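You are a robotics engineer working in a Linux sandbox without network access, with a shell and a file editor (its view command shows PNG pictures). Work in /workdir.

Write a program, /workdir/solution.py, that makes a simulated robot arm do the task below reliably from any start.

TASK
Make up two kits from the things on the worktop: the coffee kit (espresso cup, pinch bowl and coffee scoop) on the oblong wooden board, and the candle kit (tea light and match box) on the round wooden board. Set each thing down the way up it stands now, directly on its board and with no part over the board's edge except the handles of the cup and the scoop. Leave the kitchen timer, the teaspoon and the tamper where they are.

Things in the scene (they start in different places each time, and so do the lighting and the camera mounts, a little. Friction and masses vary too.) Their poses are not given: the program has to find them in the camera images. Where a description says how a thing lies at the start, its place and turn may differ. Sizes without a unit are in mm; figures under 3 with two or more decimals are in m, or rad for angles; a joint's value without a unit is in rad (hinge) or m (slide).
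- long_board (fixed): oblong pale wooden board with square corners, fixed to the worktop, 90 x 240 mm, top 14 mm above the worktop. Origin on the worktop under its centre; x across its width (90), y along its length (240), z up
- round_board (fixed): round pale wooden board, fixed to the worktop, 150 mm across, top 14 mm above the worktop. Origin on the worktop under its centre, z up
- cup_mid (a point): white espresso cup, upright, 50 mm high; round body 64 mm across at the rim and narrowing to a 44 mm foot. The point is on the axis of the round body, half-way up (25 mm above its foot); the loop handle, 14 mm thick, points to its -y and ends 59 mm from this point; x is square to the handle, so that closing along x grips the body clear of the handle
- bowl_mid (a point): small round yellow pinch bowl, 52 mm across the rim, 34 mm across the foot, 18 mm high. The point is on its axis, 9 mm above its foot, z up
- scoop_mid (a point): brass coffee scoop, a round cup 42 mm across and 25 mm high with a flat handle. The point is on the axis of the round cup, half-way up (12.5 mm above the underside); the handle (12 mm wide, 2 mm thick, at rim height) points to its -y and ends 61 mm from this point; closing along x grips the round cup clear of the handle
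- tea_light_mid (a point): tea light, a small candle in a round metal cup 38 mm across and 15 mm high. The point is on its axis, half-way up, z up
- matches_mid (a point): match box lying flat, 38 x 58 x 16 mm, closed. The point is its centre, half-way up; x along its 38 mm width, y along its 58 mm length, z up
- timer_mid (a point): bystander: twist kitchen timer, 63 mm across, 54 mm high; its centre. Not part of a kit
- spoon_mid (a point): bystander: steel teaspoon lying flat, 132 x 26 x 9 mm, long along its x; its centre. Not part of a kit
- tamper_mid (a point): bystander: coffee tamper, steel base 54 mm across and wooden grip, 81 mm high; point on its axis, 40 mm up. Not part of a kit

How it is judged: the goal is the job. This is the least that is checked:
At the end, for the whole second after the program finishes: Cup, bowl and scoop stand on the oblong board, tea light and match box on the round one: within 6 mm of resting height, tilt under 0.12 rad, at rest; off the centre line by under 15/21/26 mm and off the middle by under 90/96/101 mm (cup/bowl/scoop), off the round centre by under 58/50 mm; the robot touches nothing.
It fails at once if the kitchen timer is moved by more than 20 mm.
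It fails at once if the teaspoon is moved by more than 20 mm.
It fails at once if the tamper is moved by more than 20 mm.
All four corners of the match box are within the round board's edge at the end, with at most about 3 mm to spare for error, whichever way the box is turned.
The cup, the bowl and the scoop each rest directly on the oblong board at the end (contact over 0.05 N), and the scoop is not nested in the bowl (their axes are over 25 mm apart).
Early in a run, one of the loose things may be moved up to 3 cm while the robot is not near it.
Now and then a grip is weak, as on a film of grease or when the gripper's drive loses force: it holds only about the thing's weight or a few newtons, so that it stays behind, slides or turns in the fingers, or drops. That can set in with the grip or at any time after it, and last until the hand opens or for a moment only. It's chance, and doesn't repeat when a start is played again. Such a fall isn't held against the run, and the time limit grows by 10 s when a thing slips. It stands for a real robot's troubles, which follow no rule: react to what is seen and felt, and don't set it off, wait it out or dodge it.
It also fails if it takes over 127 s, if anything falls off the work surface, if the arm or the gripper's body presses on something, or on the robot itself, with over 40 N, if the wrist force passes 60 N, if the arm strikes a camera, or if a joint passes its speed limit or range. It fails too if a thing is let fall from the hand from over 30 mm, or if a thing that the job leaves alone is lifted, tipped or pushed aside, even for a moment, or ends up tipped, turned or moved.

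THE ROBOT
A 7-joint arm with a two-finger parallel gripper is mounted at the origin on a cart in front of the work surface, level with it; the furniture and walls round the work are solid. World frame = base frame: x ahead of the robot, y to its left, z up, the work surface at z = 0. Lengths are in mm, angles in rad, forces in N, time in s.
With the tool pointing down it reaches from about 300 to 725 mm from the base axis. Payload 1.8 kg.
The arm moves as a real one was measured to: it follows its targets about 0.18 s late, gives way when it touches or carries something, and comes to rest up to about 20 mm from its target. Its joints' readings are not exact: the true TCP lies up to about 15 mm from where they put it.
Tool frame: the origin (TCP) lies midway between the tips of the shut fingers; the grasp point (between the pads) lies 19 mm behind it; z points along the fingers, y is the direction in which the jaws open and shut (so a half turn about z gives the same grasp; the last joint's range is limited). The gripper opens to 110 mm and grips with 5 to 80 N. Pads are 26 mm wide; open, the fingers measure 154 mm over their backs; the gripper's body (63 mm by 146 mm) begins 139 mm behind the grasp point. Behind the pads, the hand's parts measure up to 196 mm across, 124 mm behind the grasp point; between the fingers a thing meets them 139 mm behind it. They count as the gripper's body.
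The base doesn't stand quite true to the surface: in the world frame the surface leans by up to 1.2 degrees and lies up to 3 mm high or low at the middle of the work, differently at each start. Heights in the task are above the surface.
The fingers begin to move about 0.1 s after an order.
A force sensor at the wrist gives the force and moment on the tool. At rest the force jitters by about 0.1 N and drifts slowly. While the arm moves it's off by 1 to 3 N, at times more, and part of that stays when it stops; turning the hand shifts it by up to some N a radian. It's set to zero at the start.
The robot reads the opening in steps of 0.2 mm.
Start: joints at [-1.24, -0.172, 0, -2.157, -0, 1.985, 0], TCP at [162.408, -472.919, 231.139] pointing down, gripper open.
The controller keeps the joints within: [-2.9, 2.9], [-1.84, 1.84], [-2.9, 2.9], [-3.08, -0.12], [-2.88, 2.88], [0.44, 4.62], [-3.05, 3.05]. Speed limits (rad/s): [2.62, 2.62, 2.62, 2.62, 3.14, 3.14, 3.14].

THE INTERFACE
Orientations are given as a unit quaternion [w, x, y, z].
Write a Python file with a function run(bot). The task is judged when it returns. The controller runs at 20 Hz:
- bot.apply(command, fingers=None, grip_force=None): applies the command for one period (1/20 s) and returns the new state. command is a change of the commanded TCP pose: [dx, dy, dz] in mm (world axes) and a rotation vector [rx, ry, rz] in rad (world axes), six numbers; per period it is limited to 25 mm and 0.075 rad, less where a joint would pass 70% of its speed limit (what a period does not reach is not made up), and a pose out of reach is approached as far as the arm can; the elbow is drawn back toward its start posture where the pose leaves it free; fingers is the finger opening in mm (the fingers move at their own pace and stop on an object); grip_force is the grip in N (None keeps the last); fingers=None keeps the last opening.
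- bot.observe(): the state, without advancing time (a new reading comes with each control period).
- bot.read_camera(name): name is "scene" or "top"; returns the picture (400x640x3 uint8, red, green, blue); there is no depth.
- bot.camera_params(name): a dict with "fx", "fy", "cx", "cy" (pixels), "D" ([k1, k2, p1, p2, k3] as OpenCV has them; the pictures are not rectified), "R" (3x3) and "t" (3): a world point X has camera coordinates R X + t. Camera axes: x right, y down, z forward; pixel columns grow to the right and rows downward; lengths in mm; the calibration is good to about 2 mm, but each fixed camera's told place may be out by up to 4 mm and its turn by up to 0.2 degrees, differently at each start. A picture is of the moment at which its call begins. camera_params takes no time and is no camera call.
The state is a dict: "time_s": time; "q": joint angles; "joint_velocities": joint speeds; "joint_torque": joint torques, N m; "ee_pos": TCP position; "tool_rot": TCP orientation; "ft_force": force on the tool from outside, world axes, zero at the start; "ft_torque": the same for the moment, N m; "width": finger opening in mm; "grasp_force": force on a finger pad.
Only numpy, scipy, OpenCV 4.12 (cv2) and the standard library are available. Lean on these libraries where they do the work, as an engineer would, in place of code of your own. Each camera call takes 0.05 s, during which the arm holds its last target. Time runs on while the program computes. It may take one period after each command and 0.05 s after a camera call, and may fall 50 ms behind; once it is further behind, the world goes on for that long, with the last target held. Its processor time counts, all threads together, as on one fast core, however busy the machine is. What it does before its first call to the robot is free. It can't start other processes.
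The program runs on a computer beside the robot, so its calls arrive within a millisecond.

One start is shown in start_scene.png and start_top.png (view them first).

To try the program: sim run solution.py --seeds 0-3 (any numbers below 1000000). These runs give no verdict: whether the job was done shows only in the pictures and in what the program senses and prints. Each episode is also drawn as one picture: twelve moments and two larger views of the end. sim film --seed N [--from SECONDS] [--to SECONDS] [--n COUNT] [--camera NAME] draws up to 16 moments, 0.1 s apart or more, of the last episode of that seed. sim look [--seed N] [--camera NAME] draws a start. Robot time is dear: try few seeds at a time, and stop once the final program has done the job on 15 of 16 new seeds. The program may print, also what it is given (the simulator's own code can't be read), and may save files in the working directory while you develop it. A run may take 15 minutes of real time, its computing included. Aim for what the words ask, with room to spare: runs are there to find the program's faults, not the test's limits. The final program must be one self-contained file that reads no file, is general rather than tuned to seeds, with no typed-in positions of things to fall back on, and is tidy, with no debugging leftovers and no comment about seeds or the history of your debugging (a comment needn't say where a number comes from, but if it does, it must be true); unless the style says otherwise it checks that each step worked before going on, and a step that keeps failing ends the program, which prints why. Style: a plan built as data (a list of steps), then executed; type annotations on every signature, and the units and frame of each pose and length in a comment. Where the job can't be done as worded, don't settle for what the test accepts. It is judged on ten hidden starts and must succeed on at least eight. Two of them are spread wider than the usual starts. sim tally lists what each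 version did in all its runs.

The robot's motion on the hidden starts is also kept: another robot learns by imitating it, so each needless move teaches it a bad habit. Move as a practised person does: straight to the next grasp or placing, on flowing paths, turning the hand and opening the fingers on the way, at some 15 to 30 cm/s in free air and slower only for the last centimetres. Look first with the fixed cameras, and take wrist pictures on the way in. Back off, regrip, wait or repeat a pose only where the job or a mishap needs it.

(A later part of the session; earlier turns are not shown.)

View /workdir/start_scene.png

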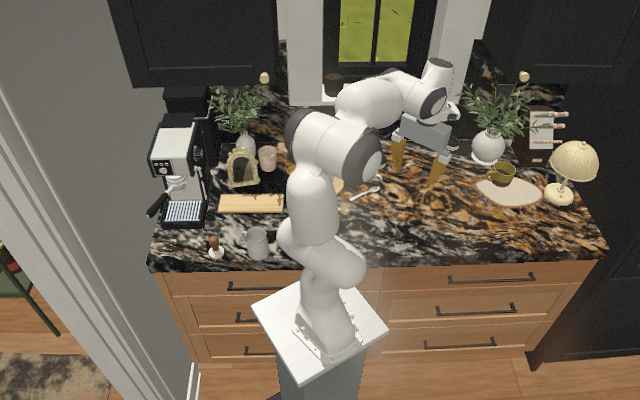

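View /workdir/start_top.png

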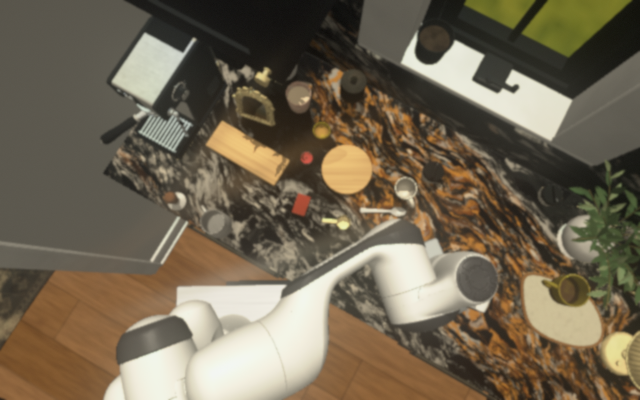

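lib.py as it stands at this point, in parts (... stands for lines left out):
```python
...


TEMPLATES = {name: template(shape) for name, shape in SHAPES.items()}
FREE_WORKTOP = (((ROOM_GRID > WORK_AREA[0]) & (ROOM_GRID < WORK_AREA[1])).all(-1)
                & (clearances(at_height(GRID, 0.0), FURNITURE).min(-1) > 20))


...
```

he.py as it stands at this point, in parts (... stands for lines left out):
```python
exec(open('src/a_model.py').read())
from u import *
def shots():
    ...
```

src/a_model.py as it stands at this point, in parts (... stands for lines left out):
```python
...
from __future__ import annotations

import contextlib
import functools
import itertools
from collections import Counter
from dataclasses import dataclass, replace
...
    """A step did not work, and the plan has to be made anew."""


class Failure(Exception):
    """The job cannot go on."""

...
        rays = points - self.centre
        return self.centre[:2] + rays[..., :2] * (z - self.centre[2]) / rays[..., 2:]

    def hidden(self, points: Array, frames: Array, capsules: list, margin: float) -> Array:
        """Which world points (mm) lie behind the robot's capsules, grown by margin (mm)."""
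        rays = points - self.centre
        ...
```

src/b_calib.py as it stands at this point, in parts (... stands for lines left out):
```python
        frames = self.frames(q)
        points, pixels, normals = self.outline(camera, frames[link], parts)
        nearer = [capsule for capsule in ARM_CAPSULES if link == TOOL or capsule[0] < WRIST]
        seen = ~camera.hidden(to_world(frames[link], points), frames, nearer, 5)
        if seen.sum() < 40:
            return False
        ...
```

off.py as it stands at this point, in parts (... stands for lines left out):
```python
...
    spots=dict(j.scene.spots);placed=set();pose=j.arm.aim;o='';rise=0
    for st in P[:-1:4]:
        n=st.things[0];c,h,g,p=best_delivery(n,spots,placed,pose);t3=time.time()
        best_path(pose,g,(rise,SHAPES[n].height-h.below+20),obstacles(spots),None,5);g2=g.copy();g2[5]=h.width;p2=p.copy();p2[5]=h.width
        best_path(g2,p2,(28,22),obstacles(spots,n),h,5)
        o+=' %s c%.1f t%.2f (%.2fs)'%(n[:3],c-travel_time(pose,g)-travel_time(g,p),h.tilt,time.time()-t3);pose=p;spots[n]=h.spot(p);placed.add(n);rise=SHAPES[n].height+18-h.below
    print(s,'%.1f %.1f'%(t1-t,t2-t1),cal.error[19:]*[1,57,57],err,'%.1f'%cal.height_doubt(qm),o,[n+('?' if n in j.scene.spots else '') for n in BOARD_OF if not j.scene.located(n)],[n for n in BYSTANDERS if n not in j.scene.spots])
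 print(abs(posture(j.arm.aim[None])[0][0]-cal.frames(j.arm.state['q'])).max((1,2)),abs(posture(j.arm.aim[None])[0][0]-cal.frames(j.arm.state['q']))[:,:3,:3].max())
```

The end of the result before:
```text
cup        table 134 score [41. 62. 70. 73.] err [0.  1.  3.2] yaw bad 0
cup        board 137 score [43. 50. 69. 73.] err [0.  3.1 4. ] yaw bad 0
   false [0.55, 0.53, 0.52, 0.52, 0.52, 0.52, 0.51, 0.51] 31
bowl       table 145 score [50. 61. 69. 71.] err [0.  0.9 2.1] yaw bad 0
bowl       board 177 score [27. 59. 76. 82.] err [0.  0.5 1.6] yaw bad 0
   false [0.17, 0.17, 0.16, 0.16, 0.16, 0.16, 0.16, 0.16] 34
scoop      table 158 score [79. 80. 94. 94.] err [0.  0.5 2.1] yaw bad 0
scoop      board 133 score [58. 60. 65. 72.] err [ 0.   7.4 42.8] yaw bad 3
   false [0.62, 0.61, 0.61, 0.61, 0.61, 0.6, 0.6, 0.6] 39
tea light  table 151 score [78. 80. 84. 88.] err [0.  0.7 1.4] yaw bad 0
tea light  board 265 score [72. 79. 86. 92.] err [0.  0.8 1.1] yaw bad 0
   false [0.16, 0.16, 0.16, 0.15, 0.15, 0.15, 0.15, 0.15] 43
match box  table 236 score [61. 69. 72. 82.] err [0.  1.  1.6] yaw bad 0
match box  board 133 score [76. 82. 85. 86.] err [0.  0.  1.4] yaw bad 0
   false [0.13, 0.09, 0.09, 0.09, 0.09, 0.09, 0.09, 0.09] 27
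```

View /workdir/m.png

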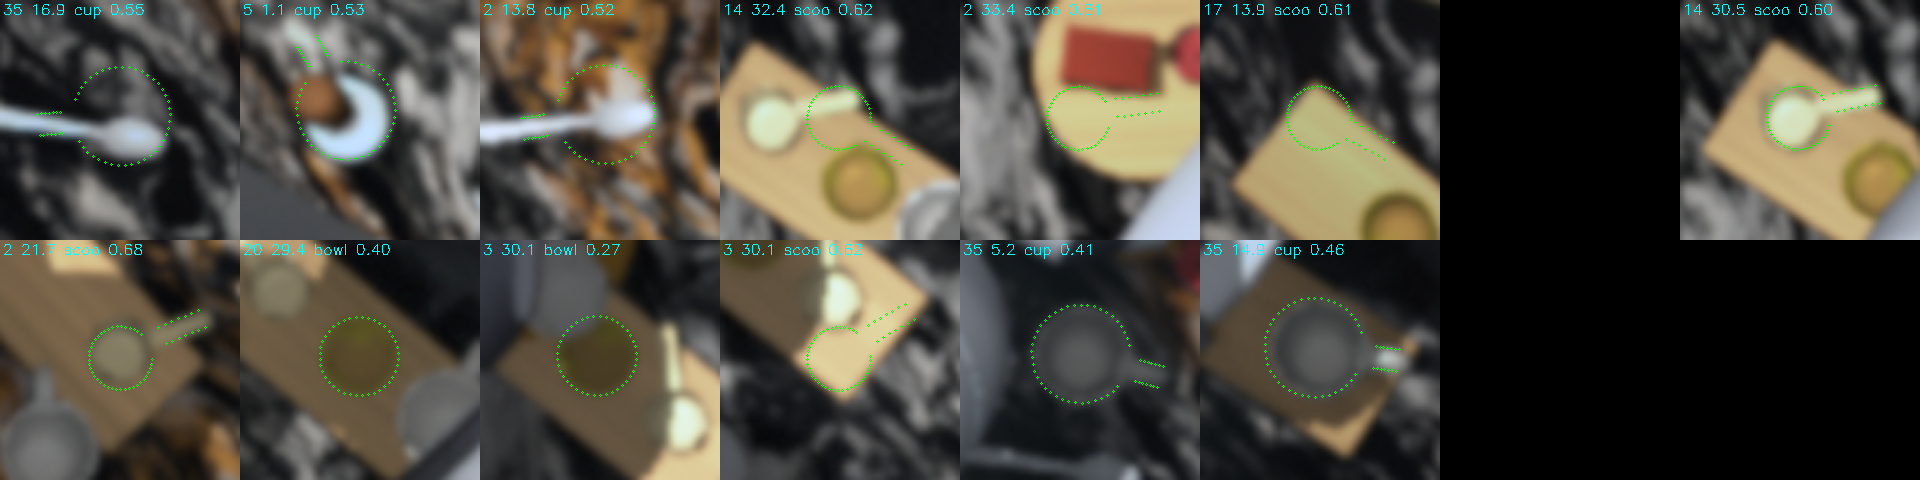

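```bash
cd /workdir; python3 ln.py 1 | grep -B3 -A8 MISHAP; python3 - <<'E'
import pickle,numpy as np
def show(s,a,b,k=2):
    d=pickle.load(open(f'data/r{s}.pkl','rb'));print(s)
    for l in [l for l in d['log'] if a<l[0]['time_s']<b][::k]:
        st=l[0];print(' %.2f z %.1f aim %.1f w %.1f gf %.1f'%(st['time_s'],st['ee_pos'][2],l[3][2],st['width'],st['grasp_force']),st['ft_force'].round(1))
show(35,19.9,21.4);show(0,18.1,19)
show(20,14.3,15);show(35,15.3,16)
d=pickle.load(open('data/r1.pkl','rb'));e=[e for e in d['ev'] if e[:2]==('carry',('bowl',))][0];show(1,e[2]-.2,e[3])
E
```

```text
 30.0 reach_for bowl [ 365.75 -355.95    0.59    0.53   -0.01   82.08] F [-0.63  1.56  9.59] gf 5.7 ahead 0.0 below 1.5
 30.5 grip bowl [ 365.71 -355.38    1.37    0.53   -0.     46.62] F [0.66 0.6  1.05] gf 15.2 ahead -0.8 below 1.4
 30.9    see match box top [ 518.9 -492. ] yaw 2.63 sc 0.82 base 14 ('d', array([-2.55,  1.97]), 'dyaw 0.01 last -inf')
 31.9 MISHAP it slipped from the fingers
 31.9 carry bowl [ 366.59 -356.88   61.98    0.52    0.     66.96] F [-0.46 -0.32  1.06] gf 0.0 
 31.9 make_plan  [ 366.59 -356.88   61.98    0.52    0.     66.96] F [-0.46 -0.32  1.06] gf 0.0 
 33.9    see bowl top [ 372.1 -378.4] yaw 0.00 sc 0.72 base 0 ('d', array([  8.45, -21.64]), 'dyaw -0.00 last -inf')
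 33.9    see tamper top [ 671.17 -253.69] yaw 0.00 sc 0.50 base 0 ('d', array([274.13,  86.01]), 'dyaw 0.00 last 0.0')
 33.9 look_at  [ 436.97 -239.02  120.25    0.67    0.     70.02] F [ 0.15 -0.39 -0.31] gf 0.0 
 33.9 make_plan  [ 436.97 -239.02  120.25    0.67    0.     70.02] F [ 0.15 -0.39 -0.31] gf 0.0 
 35.7 reach_for bowl [ 372.89 -379.59    0.11    0.66    0.     82.08] F [-0.45  1.05  5.43] gf 3.1 ahead 0.0 below 1.5
 36.2 grip bowl [ 373.3  -379.92    1.11    0.66    0.     45.  ] F [-0.66  0.92  1.06] gf 15.0 ahead -0.0 below 1.1
35
 19.95 z 4.6 aim 2.1 w 34.0 gf 15.1 [-0.1  0.2  1.6]
 20.10 z 4.7 aim 2.0 w 34.0 gf 15.3 [-0.6  0.1  0.3]
 20.20 z 4.8 aim 2.3 w 34.0 gf 15.2 [-0.2 -0.1  0.1]
 20.30 z 5.0 aim 4.0 w 34.0 gf 15.0 [-0.1  0.1 -0.5]
 20.40 z 6.9 aim 8.6 w 34.0 gf 15.0 [ 0.   1.1 -1.2]
 20.55 z 14.3 aim 15.9 w 35.8 gf 3.3 [-0.4  0.9 -0.6]
 20.65 z 20.5 aim 28.0 w 36.0 gf 1.5 [-1.4  2.3 -0.8]
 20.75 z 27.7 aim 33.6 w 7.2 gf 0.0 [-0.6  1.1  0.2]
 20.85 z 34.7 aim 37.0 w 0.9 gf 0.0 [0.1 0.6 1.5]
 20.95 z 40.3 aim 38.4 w 0.5 gf 0.0 [-1.1 -1.1 -0.2]
 21.05 z 44.2 aim 38.4 w 0.5 gf 0.0 [-0.5 -1.4  0.8]
 21.15 z 45.8 aim 38.4 w 9.5 gf 0.0 [-0.2 -0.3  0.3]
 21.25 z 45.2 aim 38.4 w 44.3 gf 0.0 [-0.8  0.2 -0.1]
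 21.35 z 44.1 aim 38.4 w 54.5 gf 0.0 [ 0.1 -0.2 -0.1]
0
 18.15 z 34.5 aim 27.9 w 37.3 gf 15.0 [ 1.5 -2.   0.7]
 18.25 z 30.2 aim 25.2 w 37.3 gf 15.0 [ 1.3 -2.3  0.8]
 18.35 z 26.8 aim 22.7 w 37.3 gf 15.0 [ 2.2 -1.9  1.4]
 18.45 z 24.2 aim 20.3 w 37.3 gf 15.2 [ 1.5 -1.8  3.2]
 18.55 z 23.4 aim 17.9 w 37.3 gf 15.5 [ 1.5 -1.7  4.3]
 18.65 z 23.2 aim 15.5 w 37.3 gf 15.5 [ 1.5 -1.5  4.1]
 18.75 z 22.1 aim 13.2 w 37.3 gf 16.4 [ 1.4 -1.8  5.9]
 18.85 z 21.3 aim 23.9 w 37.3 gf 17.3 [ 1.1 -1.3  6.2]
 18.95 z 22.9 aim 23.9 w 55.3 gf 0.7 [ 2.7 -1.2  2.9]
20
 14.32 z 68.5 aim 56.9 w 45.7 gf 8.9 [-1.9 -1.5 -0.3]
 14.43 z 57.9 aim 46.1 w 45.7 gf 8.9 [-0.7 -2.6  0.1]
 14.53 z 46.7 aim 36.1 w 45.7 gf 8.9 [-2.1 -2.6 -1.8]
 14.68 z 31.7 aim 28.1 w 45.7 gf 8.9 [-1.5 -3.8 -0.5]
 14.78 z 24.9 aim 20.5 w 45.7 gf 8.9 [-1.5 -3.4 -1.4]
 14.88 z 19.8 aim 17.5 w 45.7 gf 8.9 [-2.6 -3.3 -0.7]
 14.97 z 16.8 aim 18.9 w 45.4 gf 17.8 [-3.3 -2.9  9. ]
35
 15.35 z 52.3 aim 39.7 w 37.6 gf 11.9 [-0.2  1.3  0.2]
 15.50 z 38.2 aim 32.5 w 37.6 gf 11.9 [ 0.1  0.1 -0.2]
 15.60 z 31.9 aim 25.9 w 37.6 gf 11.9 [0.  1.2 0.1]
 15.70 z 27.3 aim 23.1 w 37.6 gf 11.9 [-0.7  0.  -0.6]
 15.80 z 23.6 aim 20.7 w 37.6 gf 11.9 [ 0.2  0.3 -0.3]
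 15.90 z 20.8 aim 18.3 w 37.6 gf 12.5 [-0.6 -0.4  2.4]
1
 30.34 z 5.6 aim 2.1 w 51.8 gf 0.4 [0.1 4.8 0.2]
 30.44 z 5.6 aim 2.1 w 46.6 gf 15.2 [1.2 4.6 0.8]
 30.70 z 5.6 aim 2.1 w 47.5 gf 3.0 [0.5 4.6 0.3]
 30.85 z 5.6 aim 4.1 w 47.5 gf 3.0 [0.4 4.4 0.3]
 30.95 z 6.6 aim 8.8 w 47.5 gf 3.0 [ 0.8  3.8 -1.2]
 31.05 z 10.8 aim 17.1 w 47.5 gf 3.0 [ 0.1  4.4 -1.4]
 31.15 z 19.3 aim 28.4 w 47.5 gf 3.0 [-0.1  4.3 -1.4]
 31.30 z 36.2 aim 47.5 w 4.0 gf 0.0 [0.6 4.2 0.3]
 31.40 z 47.4 aim 56.5 w 0.5 gf 0.0 [-0.1  3.8  1.2]
 31.50 z 56.1 aim 60.3 w 0.5 gf 0.0 [0.  4.  1.2]
 31.60 z 60.9 aim 60.3 w 0.5 gf 0.0 [0.1 4.  0.1]
 31.70 z 63.2 aim 60.3 w 9.5 gf 0.0 [-0.3  3.9 -0.1]
 31.80 z 65.5 aim 60.3 w 45.9 gf 0.0 [0.  4.  0.3]
```

```bash
cd /workdir; python3 - <<'E'
def sub(t,a,b):
    assert a in t,a
    return t.replace(a,b)
def cut(t,a,b,new):
    i=t.index(a);j=t.index(b,i) if b else len(t);return t[:i]+new+t[j:]
t=open('src/c_vision.py').read()
t=sub(t,"[[240, -440], [760, 400]]","[[225, -500], [800, 410]]")
t=cut(t,"CLEAR_OF_FURNITURE =","\n\n\ndef ramp",'''FREE_WORKTOP = (((ROOM_GRID > WORK_AREA[0]) & (ROOM_GRID < WORK_AREA[1])).all(-1)
                & (clearances(at_height(GRID, 0.0), FURNITURE).min(-1) > 20))''')
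t=sub(t,"        self.edges = cv2.merge([xx - yy, 2 * xy]) / (strength * (strength + 4))[..., None]","        weight = self.unhidden / (strength * (strength + 4))\n        self.edges = cv2.merge([(xx - yy) * weight, 2 * xy * weight])")
t=cut(t,"    @functools.lru_cache","    def shows(",'''    def paint(self, name: str, boards: dict[str, Spot]) -> Array:
        """A map of how well each pixel's colour suits the thing, from 0 to 1."""
        value, yellow, warm = self.value, self.yellow, self.warm
        if name in KITS:
            wood = ramp(yellow + warm, 0.2, 0.35) * ramp(warm - yellow, 0.6, 0.5)
            return wood * ramp(value, 40, 70)
        if name in ("tea light", "match box"):
            return ramp(yellow, -0.2, -0.4) * ramp(value, 25, 45)
        if name == "bowl":
            return ramp(yellow, 0.1, 0.22) * ramp(warm, 0.38, 0.52)
        if name == "scoop":
            brass = ramp(yellow, 0.03, 0.08) * ramp(warm, 0.5, 0.38) * ramp(value, 35, 60)
            for board, spot in boards.items():
                wood = footprint(board, spot, 3) & self.unhidden
                if wood.any():
                    brass[wood] *= ramp(warm[wood] - np.median(warm[wood]), -0.03, -0.1)
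            return brass
        if name == "timer":
            return ramp(warm, 0.25, 0.12) * ramp(value, 80, 55) * ramp(value, 12, 22)
        if name == "tamper":
            brown = ramp(warm, 0.25, 0.45) * ramp(abs(yellow + 0.1), 0.22, 0.14)
            return brown * ramp(cv2.blur(brown * FREE_WORKTOP, (101, 101)), 0.2, 0.1)
        neutral = ramp(warm, 0.25, 0.15) * ramp(abs(yellow), 0.2, 0.12)
        pale = 0.6 if name == "cup" else 0.3
        return neutral * (pale * ramp(value, 45, 80) + (1 - pale) * ramp(value, 140, 190))

''')
t=cut(t,"def patch_around","class View",'''def footprint(name: str, spot: Spot, margin: float) -> Array:
    """The mask of GRID that a thing's body covers, grown by margin (mm)."""
    corners = np.rint((body_outline(name, spot) - VIEW_CORNER)[:, ::-1] / CELL).astype(np.int32)
    mask = cv2.fillConvexPoly(np.zeros(GRID.shape[:2], np.uint8), corners, 1)
    return cv2.polylines(mask, [corners], True, 1, round(2 * margin / CELL)) > 0


''')
t=sub(t,"heading(np.arange(12) * np.pi / 6)\n    local","RING\n    local")
t=cut(t,"    def find(",None,'''    def find(self, name: str, region: Array, boards: dict[str, Spot],
             expected: Spot | None = None) -> list[Spot]:
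        """Fits of a thing at the likeliest places of a mask of GRID and where it is expected."""
        shape, paint = SHAPES[name], self.paint(name, boards)
        found = [self.fit(name, paint, expected.xy, expected.base)] if expected else []
        if not region.any():
            return found
        for place in self.likely_places(name, paint, region, 3 - len(found)):
            xy = self.camera.along_ray(place, shape.outline_height + BOARD_HEIGHT / 2)
            base = BOARD_HEIGHT * any(inset(*board, xy) > 7 - shape.width / 2
                                      for board in boards.items() if name in BOARD_OF)
            xy = self.camera.along_ray(place, shape.outline_height + base)
            found.append(self.fit(name, paint, xy, base))
        return found


class Scene:
    """What is known of the things, kept up to date from the pictures."""

    # The least scores for believing in a thing at a new place, and at its known place.
    LEAST_SCORES = {"cup": (0.6, 0.36), "bowl": (0.4, 0.22), "scoop": (0.6, 0.4),
                    "tea light": (0.66, 0.5), "match box": (0.55, 0.5),
                    "timer": (0.42, 0.42), "tamper": (0.45, 0.45), "teaspoon": (0.47, 0.4),
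                    "long board": (0.45, 0.45), "round board": (0.45, 0.45)}
    SURE_SCORE = 0.66  # from which on a board or a bystander is not sought again
    LOST = 2  # misses after which a kit thing is sought all over the worktop

    def __init__(self, bot: Any) -> None:
        self.bot = bot
        self.top, self.rear = (Camera(name, bot.camera_params(name)) for name in ("top", "scene"))
        self.calibration = Calibration(self.top)
        self.spots: dict[str, Spot] = {}
        self.misses: Counter[str] = Counter()  # clear views in a row that did not show a thing
        self.in_hand: str | None = None
        self.changed = False  # whether a kit thing has turned up, moved or gone since planning

    def picture(self, camera: Camera, links: tuple[int, ...]) -> Callable[[], View]:
        """Take a picture, calibrate on these links in it, and return the maker of its view."""
        state = self.bot.observe()
        image, q = self.bot.read_camera(camera.name).astype(np.float32), state["q"]
        if camera is self.rear:
            image = cv2.GaussianBlur(image, (0, 0), 0.6)
        for link in links:
            parts = hand_parts(state["width"]) if link == TOOL else [wrist_cap()]
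            self.calibration.use_outline(camera, image, q, link, parts)
        return lambda: View(camera, image, self.calibration, q, state["time_s"])

    def first_look(self) -> None:
        """Find the boards, and all that the arm does not hide from both cameras."""
        makers = self.picture(self.top, (WRIST,)), self.picture(self.rear, (WRIST, TOOL))
        top, rear = (make() for make in makers)
        for name in (*KITS, *BOARD_OF, *BYSTANDERS):
            self.track(name, top)
            if name in KITS and name not in self.spots:
                raise Failure(f"the {name} is not to be seen")
        under_arm = ~ndimage.minimum_filter(top.unhidden, 61)
        for name in [name for name in BOARD_OF if name not in self.spots] + ["teaspoon", "timer"]:
            self.track(name, rear, under_arm)

    def watch(self, thorough: bool) -> Iterator[None]:
        """Take a top picture and work through it, a little at each turn of the iterator. Boards
        and bystanders that are still in doubt are sought only when being thorough."""
        view = self.picture(self.top, (WRIST,))()
        doubtful = [name for name in (*KITS, *BYSTANDERS) if thorough
                    and not (self.located(name) and self.spots[name].score > self.SURE_SCORE)]
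        for name in (*BOARD_OF, *doubtful):
            if name != self.in_hand:
                yield
                self.track(name, view)

    def track(self, name: str, view: View, within: Array | bool = True) -> None:
        """Update one thing from a view, seeking it only within a mask of GRID."""
        old, region = self.spots.get(name), view.visible & within
        expected = old if name in BOARD_OF and self.misses[name] < self.LOST else None
        if expected:
            if not view.shows(name, old):
                return
            region &= footprint(name, old, 25)
        for other, spot in self.spots.items():
            may_overlap = (name in KITS) != (other in KITS) and name not in BYSTANDERS
            if other != name and other not in BYSTANDERS and not (may_overlap or self.misses[other]):
                region &= ~footprint(other, spot, 3)

        def same(spot: Spot) -> bool:
            return old is not None and distance(spot.xy, old.xy) < (6 if old.seen >= 0 else 15)

        boards = {board: self.spots[board] for board in KITS if board in self.spots}
        found = [spot for spot in view.find(name, region, boards, expected)
                 if spot.score > self.LEAST_SCORES[name][same(spot)]
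                 and (name not in BOARD_OF or view.shows(name, spot))]
        best = max(found, key=lambda spot: spot.score + 0.05 * same(spot), default=None)
        if name not in BOARD_OF:
            if best and (old is None or best.score > old.score
                         or same(best) and old.seen < 0 <= best.seen):
                self.spots[name] = best
        elif best:
            self.changed |= not (same(best) and (self.located(name) or self.on_its_board(name)))
            clearer_before = same(best) and old.seen >= 0 and old.score > best.score
            self.spots[name] = replace(old, seen=best.seen) if clearer_before else best
            self.misses[name] = 0
        elif expected:
            self.misses[name] += 1
            self.changed = True

    def expect(self, name: str, spot: Spot, lost: bool = False) -> None:
        """Note where a thing is thought to be after the hand has had to do with it."""
        self.spots[name] = replace(spot, score=0.0, seen=-np.inf)
        self.misses[name] = self.LOST * lost
        self.in_hand = None

    def located(self, name: str) -> bool:
        """Whether the top camera has shown the thing where it is thought to be."""
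        return name in self.spots and self.spots[name].seen >= 0 and not self.misses[name]

    def on_its_board(self, name: str) -> bool:
        """Whether the thing's body is thought to be wholly on its board, with room to spare."""
        if name not in self.spots:
            return False
        board, rim = BOARD_OF[name], body_outline(name, self.spots[name])
        return bool(inset(board, self.spots[board], rim).min() > EDGE_SPARE)
''')
t=sub(t,"BOARD_HEIGHT = 14.0  # mm\n","BOARD_HEIGHT = 14.0  # mm\nEDGE_SPARE = 3.0  # mm that a thing must be seen inside its board's edge\n")
t=sub(t,'''KITS = {"long board": ("cup", "bowl", "scoop"), "round board": ("tea light", "match box")}''','''KITS = {"round board": ("tea light", "match box"), "long board": ("cup", "bowl", "scoop")}''')
t=sub(t,'''calibration: Calibration, frames: Array,
                 time: float) -> None:
        self.camera, self.frames, self.time = camera, frames, time''','''calibration: Calibration, q: Array,
                 time: float) -> None:
        self.camera, self.frames, self.time = camera, calibration.frames(q), time''')
t=sub(t,"camera.hidden(level, frames, ARM_CAPSULES + HAND_CAPSULES, 0)","camera.hidden(level, self.frames)")
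t=cut(t,"    def shows(","    @staticmethod",'''    def shows(self, name: str, spot: Spot) -> bool:
        """Whether the robot leaves a thing at this spot in full view."""
        points = self.outline_points(name, np.array([[*spot.xy, spot.yaw]]), spot.base)[0]
        return not self.camera.hidden(points, self.frames).any()

''')
t=sub(t,'''        return Spot(best[:2], float(best[2]), base, score,
                    self.time if self.camera.name == "top" else -np.inf)''','''        spot = Spot(best[:2], float(best[2]), base, score)
        in_full_view = self.camera.name == "top" and self.shows(name, spot)
        return replace(spot, seen=self.time) if in_full_view else spot''')
t=sub(t,'''    shape, ring = SHAPES[name], RING
    local = (ring if shape.is_round else np.sign(ring.round(3))) * [shape.length, shape.width] / 2''','''    shape = SHAPES[name]
    local = (RING if shape.is_round else np.sign(RING.round(3))) * [shape.length, shape.width] / 2''')
open('src/c_vision.py','w').write(t)

t=open('src/a_model.py').read()
t=sub(t,"import functools\n","")
t=sub(t,"frames: Array, capsules: list, margin: float) -> Array:","frames: Array, margin: float = 0.0,\n               capsules: list[tuple] = ARM_CAPSULES + HAND_CAPSULES) -> Array:")
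t=sub(t,"def wrap(",'''RING = heading(np.arange(16) * np.pi / 8)


def distance(a: Array, b: Array) -> float:
    """The horizontal distance (mm) between two points or hand poses."""
    return float(np.hypot(*(a[:2] - b[:2])))


def wrap(''')
open('src/a_model.py','w').write(t)
t=open('src/b_calib.py').read()
t=sub(t,"frames, nearer, 5)","frames, 5, nearer)")
open('src/b_calib.py','w').write(t)

t=open('src/d_plan.py').read()
t=sub(t,'''TIP_HEIGHT = {"cup": 22.0, "scoop": 7.0}  # mm above the underside; other things are low''','''TIP_HEIGHT = {"cup": 22.0}  # mm above its underside; the other things are low''')
t=cut(t,"HAND_POINTS =","\n\n\n@dataclass",'''WORST_PATH_COST = 60.0  # s; a path that costs more runs well into something


def hand_points(opening: float) -> Array:
    """Points (mm, tool frame) on the hand: its parts' corners and the fingers' middle lines."""
    parts = hand_parts(opening)
    return np.concatenate(parts + [np.unique(part * [0, 1, 1], axis=0) for part in parts[3:]])


SHUT_HAND, HAND_SPREAD = hand_points(0), hand_points(1) - hand_points(0)  # mm; per mm of opening''')
t=sub(t,"HAND_POINTS + HAND_SIDES * poses[:, OPENING, None, None] / 2","SHUT_HAND + HAND_SPREAD * poses[:, OPENING, None, None]")
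t=cut(t,"    twist = np","    return np.stack(frames",'''    twist = np.arctan2(-side[:, 0], side[:, 1]) - poses[:, YAW]  # rad, roughly the last joint's
    bend = (np.cross(forearm, tool_z) * left).sum(1)  # the wrist flips over if this passes zero
    strain = [(span[:, 0] - 660) / 15, (240 - span[:, 0]) / 10, (abs(twist) - 2.5) / 0.07,
              (0.32 - bend) / 0.03, (0.55 - (side * left).sum(1)) / 0.06]
''')
t=sub(t,"for name in spots.keys() - set(left_out):","for name in sorted(spots.keys() - set(left_out)):")
t=sub(t,'{"tea light": 35, "match box": -25}','{"tea light": 36, "match box": -26}')
t=cut(t,"def best_path(",None,'''def arch(start: Array, goal: Array, lifts: tuple[float, float], feel: float,
         detour: tuple[float, ...]) -> Array:
    """A path between hand poses that rises and falls by lifts (mm) at its ends, and if feel (mm)
    is given, goes slowly from that far above the goal to below it. detour is one of DETOURS."""
    first, last, higher, aside, tilt_bias = detour
    up, along, shares = np.eye(6)[Z], goal - start, np.linspace(0, 1, 7)
    across = np.r_[-along[1], along[0], np.zeros(4)] / max(distance(start, goal), 100)
    leave, arrive = start + (lifts[0] + first) * up, goal + (lifts[1] + last) * up
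    bulge = (higher + distance(start, goal) / 40) * up + aside * across
    corners = leave + np.outer(shares, arrive - leave) + np.outer(np.sin(np.pi * shares), bulge)
    corners[:, TILT] += along[TILT] * tilt_bias * (1 - abs(2 * shares - 1))
    corners[len(shares) // 2:, OPENING] = goal[OPENING]
    tail = [goal + feel * up, goal - 20 * up] if feel else [goal + 3 * up, goal]
    speeds = [RISE_SPEED, *[FREE_SPEED] * (len(shares) - 1), FALL_SPEED, FEEL_SPEED]
    return timed_path([start, *corners, *tail], speeds)


def best_path(start: Array, goal: Array, lifts: tuple[float, float], feel: float,
              spots: dict[str, Spot], hold: Hold | None) -> Array:
    """The arch with the least detour that keeps clear of the furniture and of things at spots.
    A held thing goes low, and round the other things rather than over them."""
    held = [hold.name] if hold else []
    prisms, loose = obstacles(spots, *held), obstacles(spots, *held, *KITS)
    ends = np.array([start, goal])
    end_gaps, end_strain = survey(ends, prisms, hold)

    @functools.cache
    def cost(detour: tuple[float, ...]) -> float:
        path = arch(start, goal, lifts, 0.0, detour)[::2]
        gaps, strain = survey(path, prisms, hold)
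        # Near its ends a path cannot keep further off than the ends themselves do.
        away = np.linalg.norm((path[:, None] - ends) * [1, 1, 0, 40, 200, 0], axis=-1)
        berths = np.minimum((end_gaps + 0.4 * away[..., None]).min(1), prisms[:, -1] + 2)
        trouble = crowding(gaps, prisms, berths) + np.maximum(strain - end_strain.max(), 0)
        total = trouble.max() + trouble.mean() + np.abs(detour) @ DETOUR_COSTS
        if hold:
            beside = clearances(at_height(path[:, :2], 0.0), loose).min() - hold.width / 2
            total += 0.01 * sum(detour[:3]) + 0.5 * (beside < 0)
        return float(total)

    best = (0.0,) * len(DETOURS)
    while cost(best) > 0.15:
        better = min((best[:k] + (value,) + best[k + 1:]
                      for k, values in enumerate(DETOURS) for value in values), key=cost)
        if cost(better) > cost(best) - 0.05:
            break
        best = better
    if cost(best) > WORST_PATH_COST:
        raise Mishap("there is no clear way")
    return arch(start, goal, lifts, feel, best)


def best_viewpoint(start: Array, points: Array, camera: Camera, spots: dict[str, Spot],
                   tried: list[Array]) -> Array:
    """The nearest hand pose, away from those tried, that lets the camera see these points (mm,
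    work frame)."""
    bearing = np.arctan2(start[1], start[0])
    yaw = np.clip(start[YAW] - bearing, -1.6, 1.6) + bearing / 2
    poses = np.array([[*(radius * heading(angle)), 110, yaw + angle / 2, 0, start[OPENING]]
                      for radius in range(420, 701, 50) for angle in np.arange(-1.25, 0.2, 0.08)])
    hidden = np.array([camera.hidden(points, frames, 25).mean() for frames in posture(poses)[0]])
    stale = [any(distance(pose, other) < 120 for other in tried) for pose in poses]
    costs = (site_cost(poses, obstacles(spots), 10) + travel_time(start, poses)
             + 20 * hidden + 3 * np.sign(hidden) + 30 * np.array(stale))
    return poses[costs.argmin()]
''')
t=sub(t,"WORST_PATH_COST =",'''# The ways to vary a path: more lift at its start, at its end and in its middle, and a swerve to
# the left (all mm), and how much earlier the hand tilts (as a share); and their costs per unit.
DETOURS = ((0, 15, 30, 50), (0, 15, 30, 50), (0, 20, 45), (0, 40, -40, 80, -80, 130, -130),
           (0, 0.4, -0.4))
DETOUR_COSTS = (0.004, 0.004, 0.004, 0.004, 0.5)
WORST_PATH_COST =''')
open('src/d_plan.py','w').write(t)
t=open('src/a_model.py').read()
t=sub(t,"import itertools","import functools\nimport itertools")
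open('src/a_model.py','w').write(t)

t=open('src/e_run.py').read()
t=cut(t,"    def follow(","    def move_fingers",'''    def follow(self, path: Array, feel_below: float, check: Callable[[Array], None]) -> bool:
        """Follow a path and return whether it ended in a touch. Light touches count on the way
        down, below the TCP height feel_below (mm). Each period, check is given the rest of the
        path; if it raises a Mishap, the arm brakes."""
        path, summit, index = np.r_[path, path[[-1, -1]]], path[:, Z].argmax(), 2
        while index < len(path):
            self.step(path[index])
            position = self.measure()[0]
            feeling = index > summit and position[Z] < feel_below
            if index > 7 and self.touches(feeling):
                due = self.aimed_at(self.state["time_s"] - LAG)
                self.restart(np.r_[position + [0, 0, 1], due[YAW:]])
                return True
            if np.linalg.norm(self.error[:3]) > 25:
                self.restart(np.r_[position, self.aim[YAW:]])
                self.step(self.aim)
                raise Mishap("the arm is held back")
            drift = 0.1 if feeling else 0.3  # N per period
            self.free_force = self.free_force + np.clip(0.2 * self.push(), -drift, drift)
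            try:
                check(path[index:])
            except Mishap:
                for share in (0.8, 0.6, 0.4, 0.2, 0):
                    self.step(self.aim + share * (path[index] - path[index - 1]))
                raise
            # A picture takes a period, in which the path goes on.
            index += 1 + int(self.bot.observe()["time_s"] > self.state["time_s"] + PERIOD / 2)
        return False

''')
t=sub(t,'''        rough_yaw = self.state["q"] @ [1, 0, 1, 0, 0, 0, -1]
''','''        rough_yaw = np.arctan2(position[1], position[0]) - self.state["q"][-1]
''')
t=cut(t,"MAX_TRIES =",None,'''MAX_TRIES = 4  # of one step, and of delivering one thing


@dataclass(frozen=True)
class Step:
    """One step of the plan: a method of Job, and the things that it is done to."""
    action: Callable[..., None]
    things: tuple[str, ...]

    def __str__(self) -> str:
        return f"{self.action.__name__.replace('_', ' ')} the {', '.join(self.things)}"


class Job:
    """The kitting job: makes the plan and carries out its steps."""

    def __init__(self, bot: Any) -> None:
        self.scene = Scene(bot)
        self.scene.first_look()
        self.arm = Arm(bot, self.scene.calibration)
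        self.hold: Hold | None = None  # of the thing between the fingers
        self.clear_height = 0.0  # mm, to which the empty hand rises before it goes sideways
        self.watching: Iterator[None] = iter(())  # the work left on the latest picture
        self.deliveries: Counter[str] = Counter()
        self.poor_viewpoints: list[Array] = []  # hand poses

    def placed(self) -> set[str]:
        """The things thought to be on their boards, leaving room for the rest of their kits."""
        spots, on_board = self.scene.spots, set(filter(self.scene.on_its_board, BOARD_OF))
        return {name for name in on_board if on_board.issuperset(KITS[BOARD_OF[name]])
                or any(distance(layout[name], spots[name].xy) < 12
                       for layout in layouts(BOARD_OF[name], spots, set()))}

    def make_plan(self) -> list[Step]:
        """The steps that are left: the deliveries, the handiest first, and a look at the kits."""
        scene, delivery = self.scene, (Job.reach_for, Job.grip, Job.carry, Job.let_go_of)
        if self.hold:
            actions = delivery[2 if self.arm.gripping else 1:]
            return [Step(action, (self.hold.name,)) for action in actions]
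        scene.changed = False
        if lost := tuple(name for name in BOARD_OF if scene.misses[name] >= scene.LOST):
            return [Step(Job.look_for, lost)]
        plan, spots, placed, pose = [], dict(scene.spots), self.placed(), self.arm.aim
        waiting = [name for name in BOARD_OF if name not in placed and scene.located(name)]
        while waiting:
            _, hold, _, pose = min((best_delivery(name, spots, placed, pose) for name in waiting),
                                   key=functools.partial(self.priority, pose, spots, placed))
            plan += [Step(action, (hold.name,)) for action in delivery]
            spots[hold.name] = hold.spot(pose)
            placed.add(hold.name)
            waiting.remove(hold.name)
        if plan or not all(map(scene.located, BOARD_OF)):
            plan.append(Step(Job.look_for, tuple(BOARD_OF)))
        return plan

    def priority(self, start: Array, spots: dict[str, Spot], placed: set[str],
                 delivery: Delivery) -> float:
        """The cost (s) of doing a delivery next from the hand pose start, and not later. Things
        may still be moved early on, so then it matters most that the arm leaves them in view."""
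        def unseen(name: str, pose: Array) -> float:
            around = at_height(spots[name].xy + 50 * RING, 10.0)
            return self.scene.top.hidden(around, posture(pose[None])[0][0]).mean() ** 0.5

        cost, hold, grasp, placing = delivery
        others = [name for name in BOARD_OF if name in spots and name != hold.name]
        blindness = unseen(hold.name, start)
        if others and not placed:
            blindness += np.mean([unseen(name, placing) for name in others])
        return cost - distance(grasp, placing) / FREE_SPEED + blindness * (5 if len(placed) < 3 else 1)

    def execute(self) -> None:
        """Carry out the plan, making it anew after a mishap or when a thing has moved."""
        mishaps: Counter[Step] = Counter()
        while plan := self.make_plan():
            for step in plan:
                try:
                    step.action(self, *step.things)
                except Mishap as mishap:
                    print(f"Could not {step}: {mishap}.")
                    mishaps[step] += 1
                    if mishaps[step] == MAX_TRIES:
                        raise Failure(f"failed {MAX_TRIES} times to {step}") from mishap
                    break
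                if self.scene.changed and self.hold is None:
                    break

    def travel(self, goal: Array, lifts: tuple[float, float], feel: float, feel_below: float,
               check: Callable[[], None] | None = None) -> bool:
        """Go to a hand pose (see arch and Arm.follow) while the top camera keeps watch."""
        scene, known = self.scene, dict(self.scene.spots)

        def watch(rest: Array) -> None:
            if check:
                check()
            if next(self.watching, "done") == "done" and distance(rest[0], goal) > 30:
                self.watching = itertools.chain(scene.watch(thorough=False), [None] * 4)
            moved = {name: spot for name, spot in scene.spots.items()
                     if name not in known or distance(spot.xy, known[name].xy) > 10}
            if moved:
                known.update(moved)
                if survey(rest, obstacles(moved), self.hold)[0][:, len(FURNITURE):].min() < 3:
                    raise Mishap(f"the {', '.join(moved)} turned up in the way")

        start = self.arm.aim.copy()
        if self.hold:
            start[OPENING] = self.hold.width
        path = best_path(start, goal, lifts, feel, scene.spots, self.hold)
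        return self.arm.follow(path, feel_below, watch)

    def rise(self) -> float:
        """How far (mm) the empty hand has to rise before it goes sideways."""
        return max(self.clear_height - self.arm.aim[Z], 0.0)

    def release(self, spot: Spot, play: float, lost: bool = False) -> None:
        """Open the fingers by play (mm), and expect the thing that they had at this spot."""
        self.arm.open(self.hold.width + play)
        self.scene.expect(self.hold.name, spot, lost)
        self.clear_height = spot.base + SHAPES[self.hold.name].height + 18
        self.hold, self.watching = None, iter(())

    def reach_for(self, name: str) -> None:
        """Bring the open fingers round a thing; for a low one, down to what it stands on."""
        scene, arm, spot = self.scene, self.arm, self.scene.spots[name]
        if self.deliveries[name] == MAX_TRIES:
            raise Failure(f"the {name} does not stay in its place on the board")
        _, hold, grasp, _ = best_delivery(name, scene.spots, self.placed(), arm.aim)
        top, low = spot.base + SHAPES[name].height, name not in TIP_HEIGHT
        feel = scene.calibration.height_doubt(arm.state["q"], spot.xy)

        def check() -> None:
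            if not scene.located(name) or distance(scene.spots[name].xy, spot.xy) > 6:
                raise Mishap("it has moved")

        touched = self.travel(grasp, (self.rise(), top + 20 - grasp[Z]), feel * low, top + 10, check)
        tips_down = spot.base + PAD_HALF_WIDTH * abs(np.sin(hold.tilt))  # mm, the TCP's height
        self.clear_height = max(top, arm.aim[Z]) + 18
        if touched != low or low and arm.aim[Z] > tips_down + feel:
            arm.step(arm.aim)
            scene.expect(name, spot)
            raise Mishap("the fingers met something" if touched else "the fingers felt no surface")
        if low:
            with arm.unmoved():
                scene.calibration.use_touch(arm.state["q"], tips_down)
            arm.restart(np.r_[grasp[:2], arm.pose()[Z] + TIP_GAP, grasp[YAW:]])
        self.hold, scene.in_hand = hold, name

    def grip(self, name: str) -> None:
        """Shut the fingers, and check by their opening that they have the thing."""
        spot = self.scene.spots[name]
        self.arm.close(self.hold.width)
        pose = self.arm.pose()
        if not -12 < pose[OPENING] - self.hold.width < 3:
            self.release(spot, 30)
            raise Mishap(f"the fingers stopped {pose[OPENING]:.0f} mm apart")
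        self.hold = replace(self.hold, below=max(pose[Z] - spot.base, 0.0),
                            ahead=(spot.xy - pose[:2]) @ heading(pose[YAW]))

    def carry(self, name: str) -> None:
        """Carry the thing low to its board, and lower it until the board bears it."""
        scene, arm, hold = self.scene, self.arm, self.hold
        start, gripped = arm.aim, arm.state["width"]
        standing = start[Z] < scene.spots[name].base + hold.below + 3
        placing = best_placing([(0.0, hold, start)], scene.spots, self.placed() - {name})[3]
        placing[OPENING] = hold.width
        feel = scene.calibration.height_doubt(arm.state["q"], placing[:2])

        def check() -> None:
            if arm.state["width"] < gripped - 12:
                raise Slipped("it slipped from the fingers")
            if standing and arm.aim[Z] < start[Z] + 4 and arm.state["grasp_force"] < GRIP_FORCE / 3:
                raise WeakGrip("the grip is weak")

        try:
            touched = self.travel(placing, (24, feel + 10), feel, placing[Z] + feel, check)
        except WeakGrip:
            arm.restart(start)
            arm.open(hold.width + RELEASE_PLAY)
            raise
        except Slipped:
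            self.release(replace(hold.spot(arm.pose()), base=0.0), RELEASE_PLAY, lost=True)
            self.clear_height += BOARD_HEIGHT
            raise
        if not touched:
            raise Mishap("the board was not felt")
        if distance(arm.aim, placing) > 10 or arm.aim[Z] > placing[Z] + 20:
            arm.step(arm.aim)
            raise Mishap("it met something on the way")
        with arm.unmoved():
            scene.calibration.use_touch(arm.state["q"], placing[Z])

    def let_go_of(self, name: str) -> None:
        """Open the fingers, and look round from there."""
        self.release(replace(self.hold.spot(self.arm.pose()), base=BOARD_HEIGHT), RELEASE_PLAY)
        self.deliveries[name] += 1
        self.look_round()

    def look_round(self) -> None:
        """Calibrate on the resting arm, and update all the things."""
        with self.arm.unmoved():
            self.scene.picture(self.scene.rear, (TOOL,))
            self.watching = self.scene.watch(thorough=True)
            list(self.watching)

    def look_for(self, *names: str) -> None:
        """Draw the hand back so that the top camera shows those things it has yet to confirm."""
        scene, points = self.scene, []
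        for name in itertools.filterfalse(scene.located, names):
            if name in scene.spots:
                reach = max(SHAPES[name].length / 2, SHAPES[name].handle_end)
                reach += 25 * scene.misses[name]
                points += [scene.spots[name].xy + share * reach * RING for share in (0.5, 1)]
            else:
                points.append(GRID[FREE_WORKTOP][::211])
        viewpoint = best_viewpoint(self.arm.aim, at_height(np.concatenate(points), BOARD_HEIGHT),
                                   scene.top, scene.spots, self.poor_viewpoints)
        self.poor_viewpoints.append(viewpoint)
        if self.travel(viewpoint, (self.rise(), 3), 0.0, -np.inf):
            raise Mishap("the hand met something")
        self.look_round()
        if missing := list(itertools.filterfalse(scene.located, names)):
            raise Mishap(f"there is no sight of the {', '.join(missing)}")
        self.poor_viewpoints.clear()


def run(bot: Any) -> None:
    """Make up both kits, or print why that could not be done."""
    try:
        Job(bot).execute()
        print("Both kits are made up.")
    except Failure as failure:
        print(f"Stopped: {failure}.")
''')
open('src/e_run.py','w').write(t)
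t=open('src/a_model.py').read()
t=sub(t,"class Failure(",'''class WeakGrip(Mishap):
    """The grip gave way while the thing still stood where it was."""


class Slipped(Mishap):
    """The thing is no longer between the fingers."""


class Failure(''')
open('src/a_model.py','w').write(t)
t=open('src/d_plan.py').read()
t=t.replace("tuple[float, Hold, Array, Array]","Delivery")
t=sub(t,"def tool_rotation(","Delivery = tuple[float, Hold, Array, Array]  # cost (s), hold, hand poses to grasp and to place\n\n\ndef tool_rotation(")
open('src/d_plan.py','w').write(t)

t=open('src/z_dev.py').read().replace("'look_at'","'look_for'")
t=sub(t,"            say('cal'","""            G=[]
            for l in r.log[::2]:
                cal=r.job.scene.calibration; F=cal.frames(l[0]['q']); caps=ARM_CAPSULES[4:]+HAND_CAPSULES[:1]
                P=np.concatenate([to_world(F[k],np.linspace(a,b,6)) for k,a,b,_ in caps]+[to_world(F[7],hand_points(l[0]['width']))]); o=np.r_[cal.MIDDLE,cal.error[19]]; P=cal.lean().inv().apply(P-o)+[*o[:2],0]
                rad=np.zeros(len(P)); rad[:6*len(caps)]=np.repeat([c[3] for c in caps],6); G.append((clearances(P,FURNITURE)-rad[:,None]).min(0))
            G=np.min(G,0); Q=np.array([l[0]['q'] for l in r.log])
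            print('furn %.0f (#%d) q5 %.2f q6 %.2f q7 %.2f tilt %.2f track %.1f looks %d'%(G.min(),G.argmin(),abs(Q[:,4]).max(),Q[:,5].max(),abs(Q[:,6]).max(),max(abs(l[3][4]) for l in r.log),max(np.linalg.norm(l[4][:3]) for l in r.log),sum(e[0]=='look_for' for e in r.ev)))
            say('cal'""")
open('src/z_dev.py','w').write(t)
t=open('off.py').read()
t=sub(t,"obstacles(spots),None,5)","5,spots,None)");t=sub(t,"(28,22),obstacles(spots,n),h,5)","(24,17),5,spots,h)")
t=sub(t,"cal.error[19:]*[1,57,57],err,'%.1f'%cal.height_doubt(qm),o,","o,")
t=sub(t,"[n for n in BYSTANDERS if n not in j.scene.spots]","*['%s%d%s'%(n[:2],100*j.scene.spots[n].score,in_frame_of(ROOM,j.scene.spots[n].xy).astype(int)) for n in BYSTANDERS if n in j.scene.spots]")
open('off.py','w').write(t)
t=open('vs.py').read()
t=t.replace("cal,cal.frames(st['q']),t","cal,st['q'],t").replace("ref.xy,ref.yaw)","ref)").replace("name,x.xy,x.yaw)","name,x)").replace("patch_around(x['xy'],SHAPES[o].width/2+3)","footprint(o,Spot(**x),3)").replace("reg&patch_around(ref.xy,50),Bd,2)+[v.fit(name,v.paint(name),ref.xy,ref.base)]","reg&footprint(name,ref,25),Bd,ref)").replace("patch_around(ref.xy,45),Bd,3)","footprint(name,ref,20),Bd)").replace("][:1] if len","] if len")
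open('vs.py','w').write(t)
E
export OMP_NUM_THREADS=1; python3 off.py 0 40; python3 vs.py
```

```text
0 1.0 0.5  bow c0.0 t0.00 (0.01s) cup c0.8 t0.00 (0.20s) sco c3.4 t0.60 (0.07s) ['tea light?', 'match box?'] ti69[ 678 -251] ta79[275 343] te57[ 504 -312]
1 0.9 1.0  bow c0.0 t0.00 (0.12s) tea c0.0 t0.00 (0.16s) sco c1.1 t0.15 (0.37s) mat c1.0 t0.00 (0.17s) cup c1.3 t-0.15 (0.19s) [] ti75[ 590 -266] ta66[240 330] te77[ 470 -202]
2 0.9 0.7  tea c0.0 t0.00 (0.22s) sco c0.0 t0.00 (0.18s) mat c-0.0 t0.00 (0.30s) bow c0.7 t0.15 (0.24s) cup c2.3 t0.30 (0.17s) [] ti70[ 677 -231] ta68[249 350] te75[ 468 -194]
3 1.1 0.5  bow c-0.0 t0.00 (0.10s) mat c0.0 t0.00 (0.16s) sco c0.0 t0.00 (0.26s) tea c0.0 t0.00 (0.28s) cup c0.0 t0.00 (0.26s) [] ti64[ 684 -241] ta76[293 328] te77[ 476 -191]
4 0.9 1.1  mat c0.0 t0.00 (0.28s) tea c0.1 t0.00 (0.24s) cup c0.0 t0.00 (0.15s) bow c0.8 t0.15 (0.23s) sco c1.5 t0.30 (0.17s) [] ti71[ 628 -264] ta73[261 368] te63[ 490 -215]
5 0.9 0.5  cup c-0.0 t0.00 (0.01s) bow c0.7 t0.15 (0.29s) sco c0.8 t0.15 (0.13s) mat c0.0 t0.00 (0.13s) ['tea light'] ti76[ 690 -256] ta68[274 376] te52[ 392 -138]
6 0.9 0.4  tea c-0.0 t0.00 (0.10s) bow c-0.0 t0.00 (0.25s) sco c0.1 t0.00 (0.21s) mat c1.0 t0.00 (0.32s) cup c1.4 t0.00 (0.15s) [] ti79[ 565 -238] ta77[277 344] te74[ 477 -231]
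7 1.0 0.4  cup c0.0 t0.00 (0.13s) tea c0.0 t0.00 (0.11s) sco c-0.0 t0.00 (0.25s) mat c0.0 t0.00 (0.18s) ['bowl?'] ti68[ 617 -249] ta79[284 331] te68[ 494 -264]
8 1.0 0.4  mat c1.0 t0.00 (0.31s) cup c0.0 t0.00 (0.14s) tea c0.8 t0.15 (0.23s) ['bowl', 'scoop?'] ti72[ 738 -196] ta79[263 327] te62[ 480 -223]
9 1.0 0.2  bow c-0.0 t0.00 (0.20s) tea c0.0 t0.00 (0.26s) sco c0.7 t0.00 (0.12s) cup c-0.0 t0.00 (0.27s) ['match box?'] ti67[ 682 -231] ta73[274 356] te76[ 548 -210]
10 1.0 0.5  tea c-0.0 t0.00 (0.08s) bow c0.0 t0.00 (0.19s) mat c0.0 t0.00 (0.16s) cup c0.0 t0.00 (0.08s) sco c3.0 t-0.30 (0.12s) [] ti63[ 615 -227] ta74[271 345] te60[ 486 -189]
11 1.1 0.2  tea c0.8 t0.15 (0.10s) sco c0.0 t0.00 (0.13s) cup c0.0 t0.00 (0.16s) ['match box?', 'bowl'] ti67[ 596 -369] ta74[284 334] te72[ 445 -176]
12 1.0 0.2  bow c0.0 t0.00 (0.12s) tea c0.0 t0.00 (0.09s) cup c0.2 t0.00 (0.22s) ['match box', 'scoop?'] ti71[ 654 -224] ta77[262 334] te71[ 527 -243]
13 1.0 0.5  bow c0.0 t0.00 (0.18s) mat c-0.0 t0.00 (0.17s) tea c0.0 t0.00 (0.01s) cup c0.0 t0.00 (0.23s) ['scoop?'] ti69[ 716 -256] ta76[279 335] te77[ 500 -212]
14 0.8 0.8  cup c-0.0 t0.00 (0.01s) sco c-0.0 t0.00 (0.25s) mat c1.8 t-0.15 (0.24s) ['tea light?', 'bowl'] ti70[ 689 -221] ta81[260 312]
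15 0.8 0.8  mat c0.0 t0.00 (0.01s) bow c0.0 t0.00 (0.07s) cup c0.8 t-0.15 (0.36s) sco c8.2 t0.60 (0.27s) ['tea light'] ti58[ 726 -241] ta78[273 345] te75[ 451 -195]
16 1.0 1.1  cup c0.7 t0.00 (0.05s) tea c0.0 t0.00 (0.07s) mat c1.0 t0.00 (0.12s) bow c0.8 t0.15 (0.20s) sco c5.2 t0.00 (0.38s) [] ti62[ 660 -247] ta77[289 309] te82[ 485 -204]
17 1.0 0.3  bow c-0.0 t0.00 (0.01s) cup c0.0 t0.00 (0.30s) sco c1.5 t0.30 (0.16s) ['tea light', 'match box?'] ti67[ 770 -277] ta79[272 325] te77[ 540 -225]
18 1.0 0.5  bow c0.0 t0.00 (0.01s) cup c0.0 t0.00 (0.13s) mat c0.0 t0.00 (0.10s) tea c0.3 t0.00 (0.08s) ['scoop?'] ti71[ 638 -299] ta66[272 378] te52[ 531 -213]
19 0.8 0.6  sco c0.0 t0.00 (0.01s) mat c0.0 t0.00 (0.06s) tea c1.1 t0.15 (0.17s) cup c1.8 t0.15 (0.12s) ['bowl'] ti81[ 636 -381] ta78[280 331] te76[ 550 -205]
20 0.9 0.2  sco c0.0 t0.00 (0.01s) tea c0.0 t0.00 (0.17s) cup c0.8 t-0.15 (0.01s) ['match box?', 'bowl?'] ti59[ 666 -273] ta67[249 322] te62[ 355 -173]
21 0.8 0.3  tea c0.0 t0.00 (0.14s) sco c-0.0 t0.00 (0.11s) bow c0.0 t0.00 (0.13s) mat c1.0 t0.00 (0.15s) ['cup?'] ti77[ 697 -364] ta81[260 323] te62[ 514 -217]
22 0.8 0.7  bow c0.0 t0.00 (0.16s) tea c0.0 t0.00 (0.18s) sco c0.0 t0.00 (0.11s) mat c0.0 t0.00 (0.16s) cup c0.8 t-0.15 (0.35s) [] ti63[ 683 -248] ta81[280 311] te53[ 488 -221]
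23 0.7 0.5  cup c0.0 t0.00 (0.12s) mat c0.0 t0.00 (0.15s) bow c0.0 t0.00 (0.19s) tea c0.0 t0.00 (0.20s) sco c1.4 t0.15 (0.30s) [] ti73[ 662 -328] ta71[263 368] te50[ 476 -183]
24 1.0 1.6  sco c0.0 t0.00 (0.11s) bow c-0.0 t0.00 (0.17s) cup c0.7 t-0.15 (0.28s) tea c0.0 t0.00 (0.08s) mat c1.8 t-0.15 (0.14s) [] ti73[ 634 -310] ta73[268 349] te75[ 473 -180]
25 0.8 0.5  mat c0.8 t-0.15 (0.02s) bow c0.0 t0.00 (0.22s) sco c0.2 t0.00 (0.08s) cup c0.5 t0.00 (0.16s) tea c-0.0 t0.00 (0.16s) [] ti64[ 609 -348] ta59[287 366] te68[ 454 -195]
26 0.9 0.4  tea c-0.0 t0.00 (0.11s) cup c0.0 t0.00 (0.25s) mat c0.0 t0.00 (0.16s) sco c0.8 t0.15 (0.28s) ['bowl?'] ti72[ 772 -167] ta66[287 344]
27 1.0 0.6  bow c0.0 t0.00 (0.09s) sco c0.0 t0.00 (0.01s) cup c-0.0 t0.00 (0.20s) tea c0.8 t0.15 (0.13s) ['match box?'] ti68[ 639 -331] ta66[303 304] te80[ 468 -228]
28 0.7 0.1  mat c0.2 t0.00 (0.08s) sco c-0.0 t0.00 (0.12s) cup c0.8 t-0.15 (0.04s) ['tea light?', 'bowl'] ti72[ 634 -285] ta75[263 365] te68[ 501 -181]
29 0.8 0.3  tea c-0.0 t0.00 (0.01s) mat c0.0 t0.00 (0.19s) bow c0.8 t0.15 (0.07s) sco c0.1 t0.00 (0.10s) ['cup'] ti74[ 536 -264] ta75[258 361] te55[ 340 -167]
30 0.8 0.1  mat c1.0 t0.00 (0.11s) bow c0.0 t0.00 (0.09s) cup c0.5 t0.00 (0.19s) ['tea light', 'scoop?'] ti65[ 728 -355] ta66[240 326] te83[ 419 -176]
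31 1.1 0.3  sco c0.0 t0.00 (0.13s) cup c0.0 t0.00 (0.31s) tea c0.0 t0.00 (0.25s) ['match box?', 'bowl'] ti73[ 668 -184] ta82[289 344] te65[ 516 -221]
32 1.1 0.4  bow c0.0 t0.00 (0.12s) tea c0.0 t0.00 (0.07s) sco c0.9 t-0.15 (0.07s) cup c0.5 t0.00 (0.31s) ['match box?'] ti67[ 677 -294] ta71[292 331] te47[ 334 -132]
33 1.0 0.5  cup c0.0 t0.00 (0.08s) tea c0.1 t0.00 (0.07s) mat c0.0 t0.00 (0.20s) sco c0.6 t0.00 (0.17s) ['bowl?'] ti67[726 -74] ta72[257 337] te54[ 523 -247]
34 1.0 0.5  bow c0.0 t0.00 (0.12s) tea c0.0 t0.00 (0.24s) mat c0.1 t0.00 (0.18s) cup c0.8 t0.00 (0.07s) sco c0.0 t0.00 (0.20s) [] ti57[ 590 -228] ta79[265 313] te65[ 441 -173]
35 1.0 1.0  sco c0.0 t0.00 (0.01s) tea c0.0 t0.00 (0.12s) mat c0.8 t0.15 (0.21s) bow c0.0 t0.00 (0.12s) cup c2.0 t0.00 (0.31s) [] ti74[ 464 -231] ta68[294 316] te48[ 375 -106]
36 1.1 0.3  tea c0.0 t0.00 (0.01s) cup c0.0 t0.00 (0.11s) bow c0.0 t0.00 (0.07s) sco c0.0 t0.00 (0.26s) ['match box'] ti67[ 643 -295] ta70[276 352] te74[ 486 -216]
37 1.0 1.0  bow c0.2 t0.00 (0.17s) tea c0.8 t0.15 (0.34s) mat c1.2 t0.00 (0.23s) cup c0.0 t0.00 (0.25s) sco c0.0 t0.00 (0.21s) [] ti69[ 626 -259] ta67[289 372] te53[ 512 -198]
38 1.0 0.4  mat c0.0 t0.00 (0.02s) bow c0.0 t0.00 (0.16s) cup c0.6 t0.00 (0.18s) tea c0.8 t0.15 (0.20s) ['scoop'] ti64[ 651 -244] ta68[270 378] te78[ 526 -168]
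39 1.0 0.6  cup c0.0 t0.00 (0.01s) sco c0.0 t0.00 (0.21s) bow c0.7 t0.15 (0.26s) mat c0.0 t0.00 (0.20s) ['tea light'] ti68[ 642 -289] ta67[244 338]
[0.  0.  0.5 0.2 3.8 3.8 5.2 0.3] 0.019157035921599175
tea light  table 151 score [78. 80. 84. 88.] err [0.  0.7 1.4] yaw bad 0
tea light  board 263 score [72. 79. 88. 92.] err [0.  0.8 1.1] yaw bad 0
   false [0.16, 0.16, 0.16, 0.15, 0.15, 0.15, 0.15, 0.15] 145
match box  table 236 score [61. 69. 72. 82.] err [0.  1.  1.6] yaw bad 0
match box  board 134 score [81. 82. 85. 87.] err [0. 0. 0.] yaw bad 0
   false [0.13, 0.11, 0.11, 0.09, 0.09, 0.09, 0.09, 0.09] 84
cup        table 134 score [46. 62. 70. 73.] err [0.  1.  3.8] yaw bad 0
cup        board 139 score [46. 52. 69. 73.] err [0.  3.3 4. ] yaw bad 0
   false [0.56, 0.56, 0.54, 0.54, 0.54, 0.52, 0.52, 0.52] 82
bowl       table 145 score [56. 71. 73. 75.] err [0.  1.1 2. ] yaw bad 0
bowl       board 177 score [35. 68. 84. 90.] err [0.5 0.7 1.1] yaw bad 0
   false [0.16, 0.16, 0.16, 0.16, 0.16, 0.15, 0.15, 0.15] 99
scoop      table 158 score [78. 80. 92. 93.] err [0.5 0.7 2.5] yaw bad 0
scoop      board 135 score [57. 67. 74. 82.] err [1.  7.6 8.1] yaw bad 0
   false [0.57, 0.56, 0.56, 0.56, 0.56, 0.56, 0.55, 0.54] 95
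```

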